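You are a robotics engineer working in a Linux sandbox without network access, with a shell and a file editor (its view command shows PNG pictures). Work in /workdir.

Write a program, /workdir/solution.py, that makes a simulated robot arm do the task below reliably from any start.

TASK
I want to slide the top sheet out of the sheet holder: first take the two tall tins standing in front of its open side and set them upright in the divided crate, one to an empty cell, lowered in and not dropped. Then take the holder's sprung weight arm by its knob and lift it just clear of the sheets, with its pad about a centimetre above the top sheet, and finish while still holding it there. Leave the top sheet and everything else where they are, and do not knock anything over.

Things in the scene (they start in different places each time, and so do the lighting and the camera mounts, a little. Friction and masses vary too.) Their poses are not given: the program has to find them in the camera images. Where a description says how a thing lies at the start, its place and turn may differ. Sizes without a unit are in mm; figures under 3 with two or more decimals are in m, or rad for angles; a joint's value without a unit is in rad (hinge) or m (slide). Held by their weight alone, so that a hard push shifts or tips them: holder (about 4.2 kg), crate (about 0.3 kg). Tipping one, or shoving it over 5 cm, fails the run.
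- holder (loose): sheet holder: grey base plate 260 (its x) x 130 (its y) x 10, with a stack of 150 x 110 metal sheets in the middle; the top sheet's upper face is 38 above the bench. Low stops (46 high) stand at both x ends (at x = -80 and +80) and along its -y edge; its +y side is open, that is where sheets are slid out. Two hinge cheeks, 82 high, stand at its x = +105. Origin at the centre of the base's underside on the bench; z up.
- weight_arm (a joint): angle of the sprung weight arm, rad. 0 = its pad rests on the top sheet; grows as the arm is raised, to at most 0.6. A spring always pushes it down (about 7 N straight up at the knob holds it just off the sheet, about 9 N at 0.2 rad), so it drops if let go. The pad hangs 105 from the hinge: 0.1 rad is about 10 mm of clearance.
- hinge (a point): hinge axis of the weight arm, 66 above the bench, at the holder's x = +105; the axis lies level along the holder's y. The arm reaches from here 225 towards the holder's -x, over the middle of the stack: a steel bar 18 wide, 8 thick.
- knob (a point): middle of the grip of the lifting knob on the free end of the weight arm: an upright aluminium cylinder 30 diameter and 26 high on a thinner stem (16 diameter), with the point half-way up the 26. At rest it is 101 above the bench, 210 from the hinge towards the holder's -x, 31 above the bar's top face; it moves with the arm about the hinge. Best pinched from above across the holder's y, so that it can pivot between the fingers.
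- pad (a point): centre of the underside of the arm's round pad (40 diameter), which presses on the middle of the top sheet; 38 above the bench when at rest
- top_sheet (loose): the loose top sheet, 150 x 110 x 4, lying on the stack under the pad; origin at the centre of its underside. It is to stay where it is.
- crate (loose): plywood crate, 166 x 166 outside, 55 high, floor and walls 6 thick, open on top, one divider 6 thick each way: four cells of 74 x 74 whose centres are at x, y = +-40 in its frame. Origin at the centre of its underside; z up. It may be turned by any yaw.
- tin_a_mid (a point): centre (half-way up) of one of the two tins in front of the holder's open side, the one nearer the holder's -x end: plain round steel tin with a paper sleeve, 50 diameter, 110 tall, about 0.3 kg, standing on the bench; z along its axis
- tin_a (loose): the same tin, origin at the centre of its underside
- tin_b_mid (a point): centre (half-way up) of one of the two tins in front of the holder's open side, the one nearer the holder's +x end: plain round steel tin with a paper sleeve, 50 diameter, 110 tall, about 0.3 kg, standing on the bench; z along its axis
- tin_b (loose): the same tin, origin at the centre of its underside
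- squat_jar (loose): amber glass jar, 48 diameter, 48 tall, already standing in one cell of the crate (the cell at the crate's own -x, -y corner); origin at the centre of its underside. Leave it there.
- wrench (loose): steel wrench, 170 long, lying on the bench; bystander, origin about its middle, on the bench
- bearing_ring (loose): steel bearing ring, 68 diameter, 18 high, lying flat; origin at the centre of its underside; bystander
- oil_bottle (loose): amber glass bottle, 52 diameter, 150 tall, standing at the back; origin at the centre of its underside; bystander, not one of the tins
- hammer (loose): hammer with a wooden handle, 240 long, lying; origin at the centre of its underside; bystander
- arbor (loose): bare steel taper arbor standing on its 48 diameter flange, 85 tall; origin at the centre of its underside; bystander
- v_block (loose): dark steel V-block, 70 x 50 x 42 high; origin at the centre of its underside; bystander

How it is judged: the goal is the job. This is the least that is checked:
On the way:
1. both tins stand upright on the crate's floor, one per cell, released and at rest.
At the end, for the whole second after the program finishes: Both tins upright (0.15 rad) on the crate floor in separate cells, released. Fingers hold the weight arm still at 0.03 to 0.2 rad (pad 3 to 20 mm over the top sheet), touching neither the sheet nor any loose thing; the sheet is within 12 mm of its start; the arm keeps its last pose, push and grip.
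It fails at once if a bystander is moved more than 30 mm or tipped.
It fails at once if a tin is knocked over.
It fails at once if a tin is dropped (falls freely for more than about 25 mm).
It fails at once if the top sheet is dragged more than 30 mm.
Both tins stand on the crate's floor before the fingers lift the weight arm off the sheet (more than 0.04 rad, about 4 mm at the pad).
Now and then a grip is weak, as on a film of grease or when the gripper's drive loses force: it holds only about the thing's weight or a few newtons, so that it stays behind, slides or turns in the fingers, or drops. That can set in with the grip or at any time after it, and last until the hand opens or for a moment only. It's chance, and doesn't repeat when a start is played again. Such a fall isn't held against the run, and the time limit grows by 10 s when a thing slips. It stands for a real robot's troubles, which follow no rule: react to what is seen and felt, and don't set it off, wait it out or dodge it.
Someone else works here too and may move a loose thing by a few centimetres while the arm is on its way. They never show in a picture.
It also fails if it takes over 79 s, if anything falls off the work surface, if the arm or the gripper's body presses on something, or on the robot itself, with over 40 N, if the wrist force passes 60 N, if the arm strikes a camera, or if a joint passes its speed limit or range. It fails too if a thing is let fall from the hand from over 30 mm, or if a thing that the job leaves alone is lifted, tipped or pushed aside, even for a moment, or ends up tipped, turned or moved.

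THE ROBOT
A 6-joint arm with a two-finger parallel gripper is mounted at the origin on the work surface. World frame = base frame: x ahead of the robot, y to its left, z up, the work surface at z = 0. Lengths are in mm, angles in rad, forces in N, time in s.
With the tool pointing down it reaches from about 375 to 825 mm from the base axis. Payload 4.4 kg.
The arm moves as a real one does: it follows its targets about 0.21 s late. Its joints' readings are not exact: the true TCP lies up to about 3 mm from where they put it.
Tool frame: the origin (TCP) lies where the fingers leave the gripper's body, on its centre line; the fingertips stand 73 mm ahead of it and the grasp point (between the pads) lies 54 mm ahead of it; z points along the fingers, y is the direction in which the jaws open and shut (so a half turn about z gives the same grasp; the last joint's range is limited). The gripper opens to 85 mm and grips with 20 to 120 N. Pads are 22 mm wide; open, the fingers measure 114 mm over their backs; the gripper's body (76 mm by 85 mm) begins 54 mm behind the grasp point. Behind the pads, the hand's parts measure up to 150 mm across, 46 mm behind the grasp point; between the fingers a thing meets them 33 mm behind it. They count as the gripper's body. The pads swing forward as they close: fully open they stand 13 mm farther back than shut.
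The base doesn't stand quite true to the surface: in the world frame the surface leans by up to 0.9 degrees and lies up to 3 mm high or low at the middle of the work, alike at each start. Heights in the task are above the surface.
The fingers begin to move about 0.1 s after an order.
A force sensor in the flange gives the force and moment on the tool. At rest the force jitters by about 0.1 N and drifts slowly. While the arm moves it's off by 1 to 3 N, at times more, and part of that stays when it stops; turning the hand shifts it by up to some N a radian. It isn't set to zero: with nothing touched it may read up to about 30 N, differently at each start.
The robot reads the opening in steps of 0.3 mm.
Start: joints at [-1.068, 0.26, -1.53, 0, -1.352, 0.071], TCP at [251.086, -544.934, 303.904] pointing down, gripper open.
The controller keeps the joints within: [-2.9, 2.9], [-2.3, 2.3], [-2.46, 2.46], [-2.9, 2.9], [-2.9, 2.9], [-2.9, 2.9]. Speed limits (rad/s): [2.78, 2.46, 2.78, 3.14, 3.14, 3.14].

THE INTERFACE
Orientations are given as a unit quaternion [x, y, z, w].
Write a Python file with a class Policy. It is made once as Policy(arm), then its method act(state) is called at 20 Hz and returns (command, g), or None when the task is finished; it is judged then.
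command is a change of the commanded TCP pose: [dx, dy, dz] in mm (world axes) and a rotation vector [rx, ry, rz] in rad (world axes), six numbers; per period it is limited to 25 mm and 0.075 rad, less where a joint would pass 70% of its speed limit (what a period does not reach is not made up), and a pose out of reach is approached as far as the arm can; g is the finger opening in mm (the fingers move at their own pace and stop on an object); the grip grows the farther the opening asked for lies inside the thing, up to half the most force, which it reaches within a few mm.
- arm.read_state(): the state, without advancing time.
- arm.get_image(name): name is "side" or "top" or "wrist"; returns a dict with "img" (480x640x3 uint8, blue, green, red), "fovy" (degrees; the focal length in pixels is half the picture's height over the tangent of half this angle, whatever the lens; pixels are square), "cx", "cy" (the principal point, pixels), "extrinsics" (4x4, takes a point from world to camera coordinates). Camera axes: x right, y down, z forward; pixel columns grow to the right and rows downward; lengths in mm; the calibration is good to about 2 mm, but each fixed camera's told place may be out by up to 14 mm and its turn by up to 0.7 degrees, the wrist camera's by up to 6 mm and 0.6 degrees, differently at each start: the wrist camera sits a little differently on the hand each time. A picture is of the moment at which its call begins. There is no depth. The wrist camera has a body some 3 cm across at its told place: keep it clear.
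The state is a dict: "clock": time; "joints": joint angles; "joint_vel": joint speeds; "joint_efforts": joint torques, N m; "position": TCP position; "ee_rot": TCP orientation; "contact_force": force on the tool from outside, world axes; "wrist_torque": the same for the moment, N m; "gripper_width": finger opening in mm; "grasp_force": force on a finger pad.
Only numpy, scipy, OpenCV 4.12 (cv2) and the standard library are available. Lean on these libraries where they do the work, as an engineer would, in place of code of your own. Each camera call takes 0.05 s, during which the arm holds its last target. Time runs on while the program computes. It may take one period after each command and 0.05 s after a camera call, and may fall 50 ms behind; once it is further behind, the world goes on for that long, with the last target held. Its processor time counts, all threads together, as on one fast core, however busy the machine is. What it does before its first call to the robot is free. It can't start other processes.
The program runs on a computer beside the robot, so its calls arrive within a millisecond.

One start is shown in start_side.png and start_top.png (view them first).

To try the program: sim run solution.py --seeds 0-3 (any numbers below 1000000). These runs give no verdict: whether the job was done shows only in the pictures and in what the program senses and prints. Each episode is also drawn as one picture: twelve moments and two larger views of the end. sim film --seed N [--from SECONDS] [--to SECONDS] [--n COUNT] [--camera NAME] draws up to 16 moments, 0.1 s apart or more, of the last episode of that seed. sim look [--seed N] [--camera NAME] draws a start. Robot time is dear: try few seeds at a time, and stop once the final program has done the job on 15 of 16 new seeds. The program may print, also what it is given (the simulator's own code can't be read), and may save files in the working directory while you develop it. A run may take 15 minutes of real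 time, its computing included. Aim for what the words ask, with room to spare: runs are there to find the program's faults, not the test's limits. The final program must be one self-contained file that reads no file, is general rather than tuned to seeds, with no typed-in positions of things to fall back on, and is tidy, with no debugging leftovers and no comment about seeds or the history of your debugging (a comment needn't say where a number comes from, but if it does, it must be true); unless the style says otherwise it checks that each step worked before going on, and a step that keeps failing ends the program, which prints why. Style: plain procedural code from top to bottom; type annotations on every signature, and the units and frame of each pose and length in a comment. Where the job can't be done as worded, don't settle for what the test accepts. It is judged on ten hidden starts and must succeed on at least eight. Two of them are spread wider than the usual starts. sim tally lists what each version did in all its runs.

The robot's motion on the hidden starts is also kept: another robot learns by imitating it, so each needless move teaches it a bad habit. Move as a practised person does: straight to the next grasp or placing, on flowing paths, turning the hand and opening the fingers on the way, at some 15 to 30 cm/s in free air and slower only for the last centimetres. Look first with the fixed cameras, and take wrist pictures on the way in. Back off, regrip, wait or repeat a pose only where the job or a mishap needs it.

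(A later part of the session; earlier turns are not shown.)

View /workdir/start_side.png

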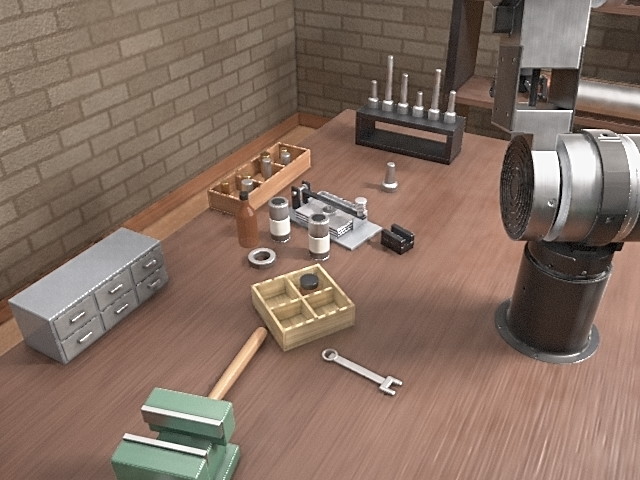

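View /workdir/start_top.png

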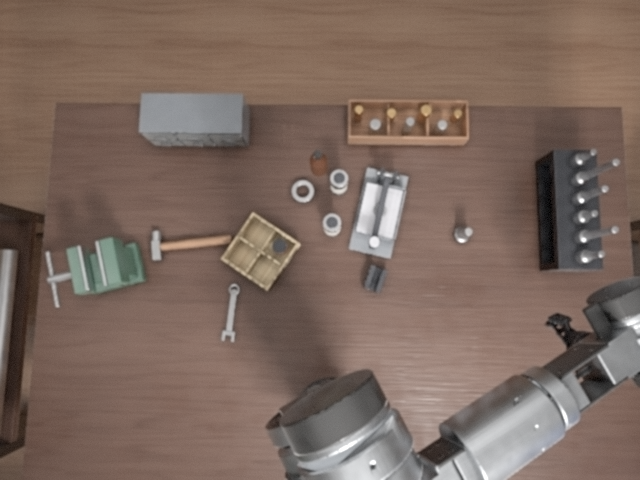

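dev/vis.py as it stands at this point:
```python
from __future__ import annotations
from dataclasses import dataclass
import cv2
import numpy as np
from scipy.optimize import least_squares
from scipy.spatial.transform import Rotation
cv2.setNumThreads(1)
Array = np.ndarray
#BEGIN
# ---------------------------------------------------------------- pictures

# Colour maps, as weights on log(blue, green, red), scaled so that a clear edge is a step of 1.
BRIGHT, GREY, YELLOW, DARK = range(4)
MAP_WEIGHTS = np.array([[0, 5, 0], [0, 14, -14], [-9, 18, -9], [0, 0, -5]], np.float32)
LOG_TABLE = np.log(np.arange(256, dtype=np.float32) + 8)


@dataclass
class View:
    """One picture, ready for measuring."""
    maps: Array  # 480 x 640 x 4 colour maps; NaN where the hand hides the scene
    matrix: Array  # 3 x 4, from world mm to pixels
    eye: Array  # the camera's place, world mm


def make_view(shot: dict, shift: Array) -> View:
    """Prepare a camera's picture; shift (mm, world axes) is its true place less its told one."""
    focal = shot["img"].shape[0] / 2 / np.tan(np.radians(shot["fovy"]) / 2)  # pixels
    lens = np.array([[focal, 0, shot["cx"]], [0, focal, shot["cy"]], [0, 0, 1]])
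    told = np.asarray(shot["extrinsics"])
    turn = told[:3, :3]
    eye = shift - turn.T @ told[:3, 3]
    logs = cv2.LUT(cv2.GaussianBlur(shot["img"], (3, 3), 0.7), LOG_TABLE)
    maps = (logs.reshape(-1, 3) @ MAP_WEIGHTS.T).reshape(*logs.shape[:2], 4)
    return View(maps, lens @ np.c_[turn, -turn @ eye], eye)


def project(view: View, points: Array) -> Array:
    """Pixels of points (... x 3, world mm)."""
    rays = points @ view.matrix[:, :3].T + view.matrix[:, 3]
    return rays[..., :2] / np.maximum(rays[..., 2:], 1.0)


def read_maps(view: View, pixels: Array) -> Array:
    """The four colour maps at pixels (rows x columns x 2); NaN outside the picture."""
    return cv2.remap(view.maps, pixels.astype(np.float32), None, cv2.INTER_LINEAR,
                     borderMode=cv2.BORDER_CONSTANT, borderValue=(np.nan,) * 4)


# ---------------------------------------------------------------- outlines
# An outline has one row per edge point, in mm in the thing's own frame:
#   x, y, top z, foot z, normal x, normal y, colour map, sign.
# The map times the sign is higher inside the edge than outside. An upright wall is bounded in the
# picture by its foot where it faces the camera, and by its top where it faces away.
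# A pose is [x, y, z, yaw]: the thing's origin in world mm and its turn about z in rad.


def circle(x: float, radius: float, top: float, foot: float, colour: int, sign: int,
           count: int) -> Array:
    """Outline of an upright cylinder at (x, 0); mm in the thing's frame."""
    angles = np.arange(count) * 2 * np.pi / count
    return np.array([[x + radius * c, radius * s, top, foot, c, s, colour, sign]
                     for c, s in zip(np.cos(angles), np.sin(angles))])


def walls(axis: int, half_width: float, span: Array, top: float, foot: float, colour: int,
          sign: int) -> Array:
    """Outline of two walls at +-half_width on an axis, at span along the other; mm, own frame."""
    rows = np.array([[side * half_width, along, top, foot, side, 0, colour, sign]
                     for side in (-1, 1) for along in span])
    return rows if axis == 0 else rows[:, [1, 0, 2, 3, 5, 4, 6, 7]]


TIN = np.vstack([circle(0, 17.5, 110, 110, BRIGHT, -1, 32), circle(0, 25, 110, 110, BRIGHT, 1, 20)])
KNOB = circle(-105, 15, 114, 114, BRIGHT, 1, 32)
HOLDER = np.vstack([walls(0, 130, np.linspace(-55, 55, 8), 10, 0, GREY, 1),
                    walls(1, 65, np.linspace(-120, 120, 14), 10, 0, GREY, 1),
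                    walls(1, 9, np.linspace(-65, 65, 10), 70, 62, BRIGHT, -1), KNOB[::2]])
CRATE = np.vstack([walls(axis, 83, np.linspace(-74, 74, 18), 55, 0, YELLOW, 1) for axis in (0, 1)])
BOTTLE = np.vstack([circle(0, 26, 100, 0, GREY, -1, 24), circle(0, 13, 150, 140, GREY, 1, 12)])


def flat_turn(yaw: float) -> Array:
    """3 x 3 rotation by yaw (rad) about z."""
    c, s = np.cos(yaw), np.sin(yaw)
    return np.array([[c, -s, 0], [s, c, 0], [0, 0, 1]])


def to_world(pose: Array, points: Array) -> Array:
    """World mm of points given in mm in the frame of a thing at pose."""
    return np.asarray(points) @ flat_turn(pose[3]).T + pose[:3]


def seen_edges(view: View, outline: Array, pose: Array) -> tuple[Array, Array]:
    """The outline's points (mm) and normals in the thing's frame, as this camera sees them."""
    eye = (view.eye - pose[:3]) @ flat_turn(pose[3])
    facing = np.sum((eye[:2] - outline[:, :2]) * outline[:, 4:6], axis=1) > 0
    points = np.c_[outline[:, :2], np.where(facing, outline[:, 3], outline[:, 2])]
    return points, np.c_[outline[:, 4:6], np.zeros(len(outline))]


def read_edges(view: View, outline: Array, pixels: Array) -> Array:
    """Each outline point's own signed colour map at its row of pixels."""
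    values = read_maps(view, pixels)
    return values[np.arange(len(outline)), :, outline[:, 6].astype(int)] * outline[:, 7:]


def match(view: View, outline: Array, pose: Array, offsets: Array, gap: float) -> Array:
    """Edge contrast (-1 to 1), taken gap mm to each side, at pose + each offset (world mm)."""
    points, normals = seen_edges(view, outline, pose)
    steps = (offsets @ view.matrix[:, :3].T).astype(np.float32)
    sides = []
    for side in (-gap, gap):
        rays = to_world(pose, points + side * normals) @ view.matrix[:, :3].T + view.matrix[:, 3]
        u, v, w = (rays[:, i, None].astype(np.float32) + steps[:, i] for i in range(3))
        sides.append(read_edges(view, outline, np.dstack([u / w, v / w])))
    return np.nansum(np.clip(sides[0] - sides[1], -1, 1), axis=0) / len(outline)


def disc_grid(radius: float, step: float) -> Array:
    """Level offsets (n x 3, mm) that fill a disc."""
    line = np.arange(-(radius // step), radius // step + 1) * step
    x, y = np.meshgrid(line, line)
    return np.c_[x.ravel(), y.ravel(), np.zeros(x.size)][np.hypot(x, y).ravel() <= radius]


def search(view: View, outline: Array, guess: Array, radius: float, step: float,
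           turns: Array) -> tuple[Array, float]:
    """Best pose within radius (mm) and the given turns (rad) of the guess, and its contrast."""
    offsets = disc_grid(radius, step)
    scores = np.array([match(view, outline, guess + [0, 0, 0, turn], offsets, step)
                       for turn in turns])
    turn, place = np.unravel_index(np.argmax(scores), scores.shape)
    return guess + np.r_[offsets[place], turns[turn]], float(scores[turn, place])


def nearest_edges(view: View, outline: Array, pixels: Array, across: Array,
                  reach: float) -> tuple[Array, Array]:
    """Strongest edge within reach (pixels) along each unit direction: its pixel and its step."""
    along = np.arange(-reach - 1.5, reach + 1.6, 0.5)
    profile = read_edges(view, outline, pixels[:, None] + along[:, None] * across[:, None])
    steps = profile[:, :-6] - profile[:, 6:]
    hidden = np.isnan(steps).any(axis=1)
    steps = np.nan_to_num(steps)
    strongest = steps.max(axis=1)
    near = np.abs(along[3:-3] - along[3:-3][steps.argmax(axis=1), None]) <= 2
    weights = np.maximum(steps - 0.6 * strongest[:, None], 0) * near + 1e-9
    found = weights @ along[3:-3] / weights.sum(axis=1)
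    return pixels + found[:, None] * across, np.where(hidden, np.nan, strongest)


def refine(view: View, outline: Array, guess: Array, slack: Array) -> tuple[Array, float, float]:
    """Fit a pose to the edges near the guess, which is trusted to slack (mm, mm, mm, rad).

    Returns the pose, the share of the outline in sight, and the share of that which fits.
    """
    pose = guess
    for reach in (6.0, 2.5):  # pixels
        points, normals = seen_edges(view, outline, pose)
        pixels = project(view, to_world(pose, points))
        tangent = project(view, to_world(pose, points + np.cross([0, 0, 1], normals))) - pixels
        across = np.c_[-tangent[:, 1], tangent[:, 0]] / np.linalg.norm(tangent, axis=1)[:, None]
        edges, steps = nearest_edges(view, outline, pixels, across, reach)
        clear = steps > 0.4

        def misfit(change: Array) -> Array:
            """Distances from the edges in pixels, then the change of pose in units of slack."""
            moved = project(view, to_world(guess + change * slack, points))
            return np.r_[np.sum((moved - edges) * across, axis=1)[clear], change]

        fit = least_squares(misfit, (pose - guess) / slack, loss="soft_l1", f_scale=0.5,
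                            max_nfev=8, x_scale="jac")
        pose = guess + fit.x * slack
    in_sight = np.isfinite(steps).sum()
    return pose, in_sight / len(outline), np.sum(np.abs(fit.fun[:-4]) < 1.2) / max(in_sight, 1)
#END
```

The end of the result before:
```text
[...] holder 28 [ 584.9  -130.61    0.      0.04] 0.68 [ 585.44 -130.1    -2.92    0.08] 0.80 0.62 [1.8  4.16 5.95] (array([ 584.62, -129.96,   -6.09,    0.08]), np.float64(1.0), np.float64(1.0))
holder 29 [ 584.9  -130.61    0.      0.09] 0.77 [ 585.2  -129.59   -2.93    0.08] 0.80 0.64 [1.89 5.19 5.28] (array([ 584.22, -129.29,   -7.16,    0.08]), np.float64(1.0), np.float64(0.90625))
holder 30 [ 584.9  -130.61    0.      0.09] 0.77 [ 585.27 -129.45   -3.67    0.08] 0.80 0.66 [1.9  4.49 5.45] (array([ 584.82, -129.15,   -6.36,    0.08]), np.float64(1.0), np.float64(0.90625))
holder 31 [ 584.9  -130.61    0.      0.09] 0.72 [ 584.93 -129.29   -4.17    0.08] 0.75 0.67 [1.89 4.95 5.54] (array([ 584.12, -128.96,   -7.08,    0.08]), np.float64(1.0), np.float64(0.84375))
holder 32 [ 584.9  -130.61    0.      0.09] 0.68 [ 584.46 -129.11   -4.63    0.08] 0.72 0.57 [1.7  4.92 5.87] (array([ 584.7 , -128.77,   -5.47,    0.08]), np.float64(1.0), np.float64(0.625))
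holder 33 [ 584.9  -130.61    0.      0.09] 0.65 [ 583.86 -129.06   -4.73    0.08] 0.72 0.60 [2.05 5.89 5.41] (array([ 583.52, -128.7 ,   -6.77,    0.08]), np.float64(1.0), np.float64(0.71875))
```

```bash
cd /workdir; cat > dev/t2.py <<'E'
import sys;sys.path.insert(0,'dev')
from vis import *
import pickle,time
np.set_printoptions(precision=2,suppress=True,linewidth=200)
PADS=np.vstack([walls(1,42.5,np.linspace(-7,9,9),-60,-60,DARK,-1),
  np.array([[11,s*y,-60,-60,1,0,DARK,1] for s in(-1,1) for y in np.linspace(43.7,47.7,6)])])
def cal(shot,st):
    v=make_view(shot,np.zeros(3));Rm=Rotation.from_quat(st['ee_rot']).as_matrix()
    g=np.r_[st['position'],np.arctan2(Rm[1,0],Rm[0,0])]
    p,sc=max((search(v,PADS,g+[0,0,z,0],11,1.,np.zeros(1)) for z in(-6,-3,0,3,6)),key=lambda r:r[1])
    p,a,b=refine(v,PADS,p,np.array([5,5,5,.005]))
    return v,p,sc,a,b,Rm.T@(g-p)[:3]
if __name__=='__main__':
  ims=[];S=[]
  for s in range(40):
    d=pickle.load(open(f'data/s{s}.pkl','rb'));v,p,sc,a,b,sh=cal(d['wrist'],d['state']);S.append(sh)
    print(s,'%.2f %.2f %.2f'%(sc,a,b),sh,np.linalg.norm(sh).round(1))
    im=cv2.resize(d['wrist']['img'],None,fx=2,fy=2);px=project(v,to_world(p,seen_edges(v,PADS,p)[0]))*2+.5
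    for q in px:cv2.circle(im,tuple(np.round(q).astype(int)),1,(0,255,0),-1)
    ims.append(np.hstack([im[550:750,300:420],im[550:750,800:920]]))
  print(np.mean(S,0),np.std(S,0))
  cv2.imwrite('pics/a.png',np.vstack([np.hstack(ims[i:i+8]) for i in range(0,40,8)]))
E
OMP_NUM_THREADS=1 python3 dev/t2.py
```

View /workdir/pics/a.png

```text
0 0.91 1.00 0.97 [ 3.16 -2.39  3.7 ] 5.4
1 1.00 1.00 1.00 [2.49 3.52 2.53] 5.0
2 1.00 1.00 1.00 [ 4.45 -1.51  0.86] 4.8
3 1.00 1.00 1.00 [-0.27 -0.88  4.16] 4.3
4 1.00 1.00 1.00 [-1.12 -0.72 -3.05] 3.3
5 0.94 1.00 0.90 [-3.87 -2.36 -1.53] 4.8
6 1.00 1.00 0.93 [ 0.32 -2.45  6.02] 6.5
7 1.00 1.00 0.97 [0.22 1.01 3.02] 3.2
8 1.00 1.00 0.93 [1.41 1.39 3.02] 3.6
9 1.00 1.00 1.00 [ 0.27 -3.21  2.57] 4.1
10 1.00 1.00 1.00 [ 3.32  3.2  -0.72] 4.7
11 1.00 1.00 1.00 [ 4.89 -2.51 -0.67] 5.5
12 1.00 1.00 1.00 [-1.9  -0.1   5.23] 5.6
13 1.00 1.00 0.97 [ 0.45 -3.82  3.7 ] 5.3
14 0.98 1.00 1.00 [ 2.94 -2.18  1.98] 4.2
15 1.00 1.00 0.90 [-0.77  4.74  5.18] 7.1
16 1.00 1.00 1.00 [3.35 0.28 4.44] 5.6
17 1.00 1.00 0.97 [-3.41  0.25  5.21] 6.2
18 0.96 1.00 0.93 [ 3.75 -1.76  5.13] 6.6
19 1.00 1.00 1.00 [1.6  2.32 1.45] 3.2
20 1.00 1.00 1.00 [-0.23 -0.87  3.95] 4.1
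21 1.00 1.00 1.00 [-1.72 -0.94  2.79] 3.4
22 1.00 1.00 1.00 [ 2.18 -1.44 -0.14] 2.6
23 1.00 1.00 1.00 [ 1.48 -1.32  6.3 ] 6.6
24 0.99 1.00 0.97 [-4.56  3.89 -0.52] 6.0
25 0.87 1.00 0.90 [2.95 2.79 1.53] 4.3
26 1.00 1.00 1.00 [4.71 0.44 3.01] 5.6
27 1.00 1.00 1.00 [-0.33 -4.17 -0.31] 4.2
28 1.00 1.00 1.00 [-2.71  1.99 -0.34] 3.4
29 0.99 1.00 0.97 [ 3.39 -1.16  4.45] 5.7
30 1.00 1.00 1.00 [ 3.61 -0.86 -1.11] 3.9
31 0.99 1.00 1.00 [-3.12 -4.94  2.24] 6.3
32 1.00 1.00 1.00 [-0.41  0.01  3.99] 4.0
33 1.00 1.00 0.97 [-5.39 -0.9   0.58] 5.5
34 1.00 1.00 0.93 [3.79 1.67 2.44] 4.8
35 1.00 1.00 1.00 [ 3.9  -1.83 -2.61] 5.0
36 1.00 1.00 1.00 [-0.35 -2.94 -1.54] 3.3
37 1.00 1.00 1.00 [ 1.73  0.76 -2.15] 2.9
38 0.74 1.00 0.70 [ 0.77 -0.45  7.54] 7.6
39 1.00 1.00 1.00 [-2.03 -3.33  1.21] 4.1
[ 0.72 -0.52  2.09] [2.7  2.27 2.65]
```

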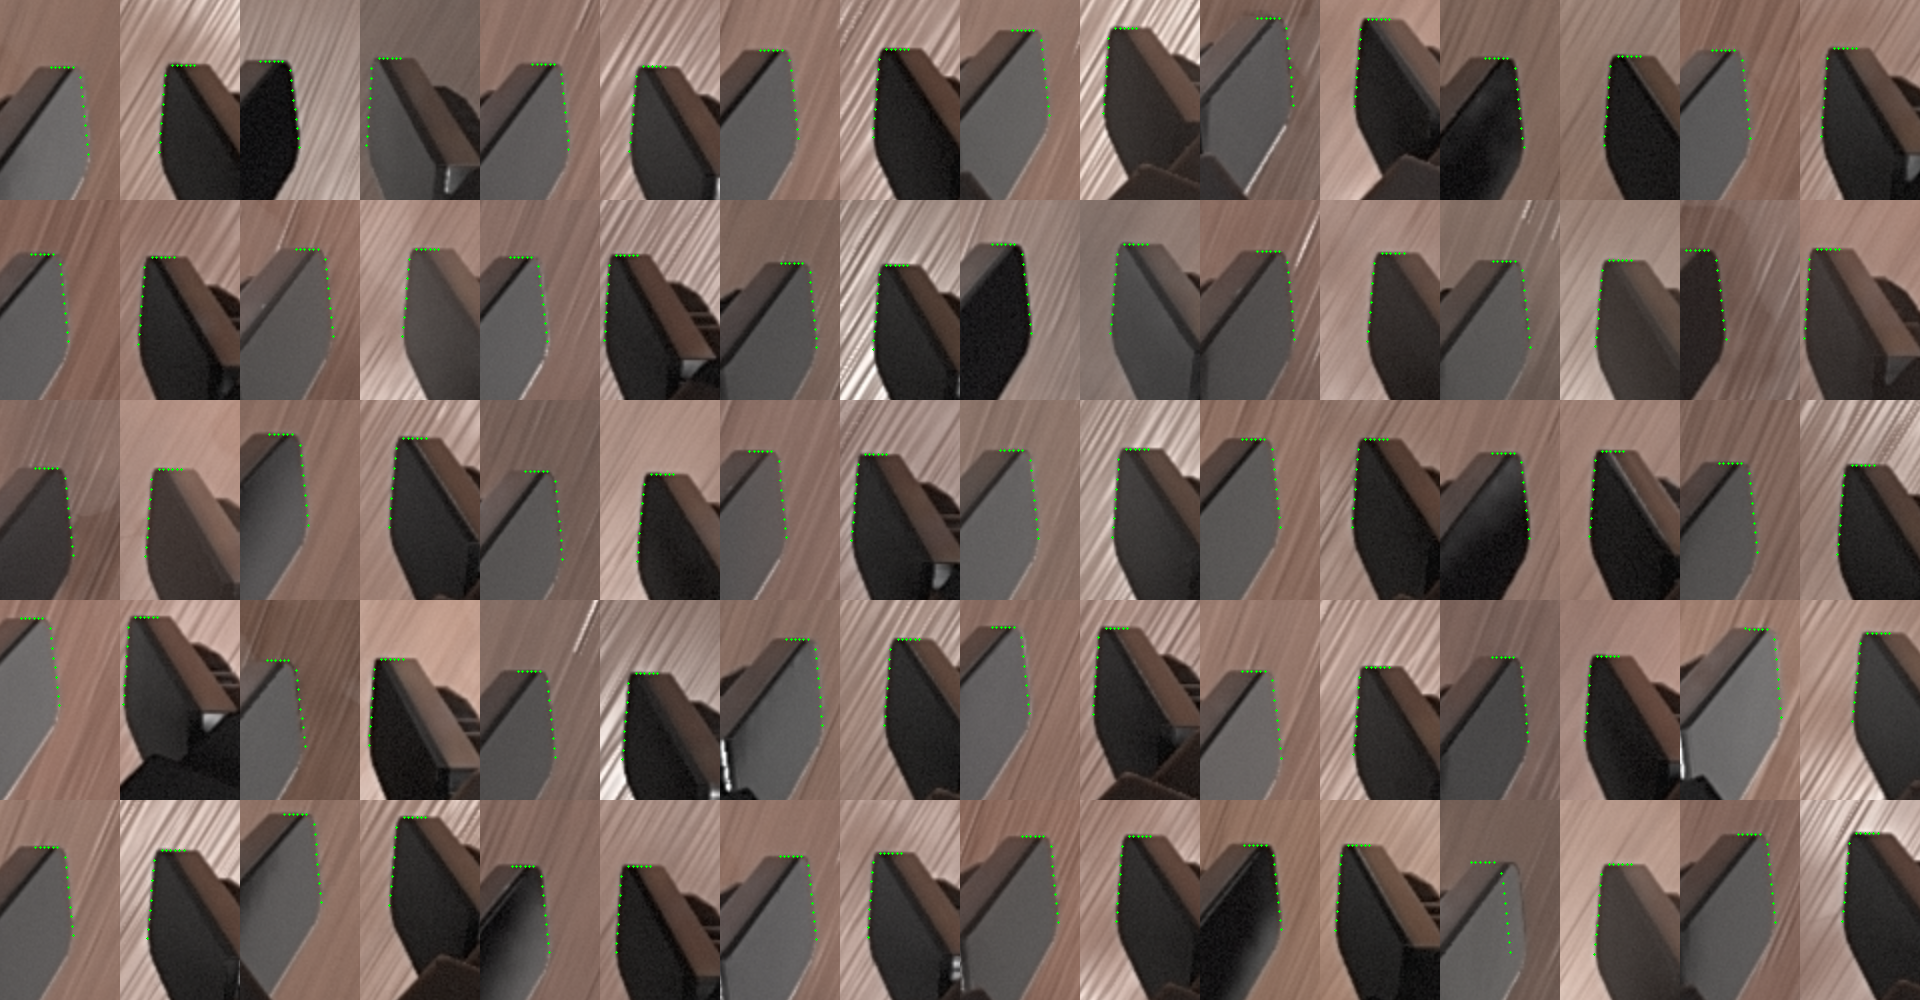

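```bash
cd /workdir; cat > dev/head.py <<'E'
"""Set two tins in the crate, then lift the sheet holder's weight arm by its knob and hold it.

The top camera gives the layout. The wrist camera, located against the finger pads, follows each
thing while the hand is on its way and watches whatever is held. The job is one generator, read
from top to bottom, that yields a command every control period.

Units: mm, rad, N, s. Poses are in the world frame unless a comment says otherwise.
"""
from __future__ import annotations

from collections.abc import Generator
from dataclasses import dataclass, field
from typing import Any

import cv2
import numpy as np
from scipy.optimize import least_squares
from scipy.spatial.transform import Rotation

cv2.setNumThreads(1)

Array = np.ndarray
Command = tuple[list[float], float]  # change of the TCP pose (mm, rad, world axes), opening (mm)


class StepFailed(Exception):
    """A step kept failing; the message says why."""


E
sed -n '/^#BEGIN/,/^#END/p' dev/vis.py | grep -v '^#BEGIN\|^#END' > dev/mid.py
cat > dev/tail.py <<'E'


# ---------------------------------------------------------------- finding things


@dataclass(eq=False)
class Thing:
    """Something on the bench that the cameras follow."""
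    name: str
    outline: Array
    pose: Array  # world mm and rad
    radius: float  # mm, of the upright cylinder that the hand keeps out of
    height: float  # mm
    seen: float = -np.inf  # s, when the wrist camera last found it


@dataclass
class Scene:
    """The things that the job needs or must steer clear of."""
    holder: Thing
    crate: Thing
    tins: list[Thing]
    bottles: list[Thing]  # empty if the bottle stands out of the way


def find_large(view: View, outline: Array, colour: int, turns: Array) -> Array | None:
    """Pose of the crate or the holder: try its outline on the largest patches of its colour."""
    x, y = np.meshgrid(np.arange(200.0, 960, 10), np.arange(-700.0, 700, 10))  # world mm
    plan = np.nan_to_num(read_maps(view, project(view, np.dstack([x, y, 0 * x + 30])))[..., colour])
    plan = np.clip(plan - np.median(plan), 0, 2)
    patches = cv2.blur(plan, (13, 13)) - 0.5 * cv2.blur(plan, (31, 31))
    patches[np.abs(np.hypot(x, y) - 600) > 250] = -np.inf
    tries = []
    for _ in range(5):
        peak = np.unravel_index(np.argmax(patches), patches.shape)
        patches[np.hypot(x - x[peak], y - y[peak]) < 130] = -np.inf
        guess = np.array([x[peak], y[peak], 0, 0])
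        tries.append(search(view, outline, guess, disc_grid(60, 10), turns, 8))
    pose = max(tries, key=lambda found: found[1])[0]
    pose, contrast = search(view, outline, pose, disc_grid(15, 3), np.linspace(-0.15, 0.15, 11), 4)
    return pose if contrast > 0.45 else None


def find_tin(view: View, guess: Array, radius: float, others: list[Array]) -> Array | None:
    """Pose of an upright tin within radius (mm) of the guess, away from the other tins' poses."""
    offsets = disc_grid(radius, 3)
    scores = match(view, TIN, guess, offsets, 3)
    # The bearing ring looks like a tin's top, except that the bench shows through it.
    middles = read_maps(view, project(view, guess[:3] + offsets + [0, 0, TIN_HEIGHT])[None])[0]
    scores[~(middles[:, GREY] > np.nanmedian(view.maps[::16, ::16, GREY]) / 2)] = 0
    for other in others:
        scores[np.linalg.norm(guess[:2] + offsets[:, :2] - other[:2], axis=1) < 40] = 0
    return guess + np.r_[offsets[np.argmax(scores)], 0] if scores.max() > 0.5 else None


def survey(view: View) -> Scene:
    """Find the layout in the top camera's picture."""
    holder = find_large(view, HOLDER, GREY, np.arange(-np.pi, np.pi, 0.13))
    crate = find_large(view, CRATE, YELLOW, np.arange(0, np.pi / 2, 0.13))
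    if holder is None or crate is None:
        raise StepFailed("the top camera does not show both the holder and the crate")

    # Turn the crate's frame so that the jar's dark lid is in its -x, -y cell.
    quarters = [crate + [0, 0, 0, turn] for turn in np.arange(4) * np.pi / 2]
    lids = np.array([to_world(pose, disc_grid(12, 4) + [-40, -40, 54]) for pose in quarters])
    colours = read_maps(view, project(view, lids)).mean(axis=1)
    crate = quarters[np.argmax(colours[:, GREY] - colours[:, YELLOW])]

    front = np.r_[to_world(holder, [0, 150, 0]), 0]
    tins: list[Array] = []
    for _ in range(2):
        tin = find_tin(view, front, 150, tins)
        if tin is None:
            raise StepFailed("the top camera does not show two tins in front of the holder")
        tins.append(tin)
    tins.sort(key=lambda tin: np.dot(tin[:3], flat_turn(holder[3])[:, 0]))

    between = np.r_[(front[:3] + crate[:3]) / 2, 0]
    bottle, contrast = search(view, BOTTLE, between, disc_grid(350, 5), NO_TURN, 5)
    return Scene(Thing("holder", HOLDER, holder, 15, 114), Thing("crate", CRATE, crate, 83, 55),
                 [Thing(name, TIN, tin, 25, TIN_HEIGHT) for name, tin in zip(("tin a", "tin b"), tins)],
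                 [Thing("bottle", BOTTLE, bottle, 26, 150)] if contrast > 0.4 else [])
E
python3 - <<'E'
import re
s=open('/workdir/dev/mid.py').read()
s=s.replace('[0, 0, -5]]','[0, 7, -11]]')
a=s.index('def search(');b=s.index('def nearest_edges')
s=s[:a]+'''def search(view: View, outline: Array, guess: Array, offsets: Array, turns: Array,
           gap: float) -> tuple[Array, float]:
    """Best pose among the guess plus offsets (world mm) and turns (rad), and its contrast."""
    scores = np.array([match(view, outline, guess + [0, 0, 0, turn], offsets, gap)
                       for turn in turns])
    turn, place = np.unravel_index(np.argmax(scores), scores.shape)
    return guess + np.r_[offsets[place], turns[turn]], float(scores[turn, place])


'''+s[b:]
s=s.replace('TIN = np.vstack','TIN_HEIGHT = 110.0  # mm\nNO_TURN = np.zeros(1)\nTIN = np.vstack')
open('/workdir/dev/mid.py','w').write(s)
E
cat dev/head.py dev/mid.py dev/tail.py > solution.py
cat > dev/t3.py <<'E'
import sys;sys.path.insert(0,'.')
from solution import *
import pickle,time
np.set_printoptions(precision=2,suppress=True,linewidth=200)
ims=[]
for s in range(40):
    d=pickle.load(open(f'data/s{s}.pkl','rb'));t=time.process_time();v=make_view(d['top'],np.zeros(3))
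    sc=survey(v);t=time.process_time()-t
    im=cv2.resize(d['top']['img'],None,fx=2,fy=2)
    th=[sc.holder,sc.crate,*sc.tins,*sc.bottles]
    print(s,'%.3f'%t,[round(float(match(v,x.outline,x.pose,np.zeros((1,3)),4 if x.name!='tin' else 3)[0]),2) for x in th],[round(np.linalg.norm(b.pose[:2]-x.pose[:2])) for b in sc.bottles for x in sc.tins])
    for x in th:
        for q in project(v,to_world(x.pose,seen_edges(v,x.outline,x.pose)[0]))*2+.5:cv2.circle(im,tuple(np.round(q).astype(int)),1,(0,255,0),-1)
    cv2.circle(im,tuple((project(v,to_world(sc.crate.pose,[-40,-40,54]))*2).astype(int)),4,(0,0,255),-1)
    ims.append(cv2.resize(im[260:620,380:940],(392,252),interpolation=cv2.INTER_AREA))
cv2.imwrite('pics/a.png',np.vstack([np.hstack(ims[i:i+5]) for i in range(0,40,5)]))
E
OMP_NUM_THREADS=1 python3 dev/t3.py
```

View /workdir/pics/a.png

```text
0 0.172 [0.96, 0.5, 0.94, 1.0, 0.65] [125, 208]
1 0.159 [0.92, 0.61, 0.87, 0.94, 0.67] [255, 100]
2 0.153 [0.95, 0.5, 1.0, 1.0, 0.63] [261, 133]
3 0.164 [0.94, 0.48, 1.0, 0.99, 0.62] [283, 161]
4 0.161 [0.91, 0.59, 0.97, 1.0, 0.71] [383, 318]
5 0.154 [0.98, 0.49, 0.86, 0.96, 0.59] [169, 85]
6 0.160 [0.86, 0.58, 0.96, 1.0, 0.38] [727, 694]
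7 0.151 [0.92, 0.5, 0.92, 0.96, 0.58] [306, 155]
8 0.153 [0.98, 0.61, 0.96, 0.97, 0.54] [305, 174]
9 0.143 [0.97, 0.64, 0.99, 0.92, 0.41] [266, 125]
Traceback (most recent call last):
  File "/workdir/dev/t3.py", line 8, in <module>
    sc=survey(v);t=time.process_time()-t
  File "/workdir/solution.py", line 257, in survey
    raise StepFailed("the top camera does not show both the holder and the crate")
solution.StepFailed: the top camera does not show both the holder and the crate
```

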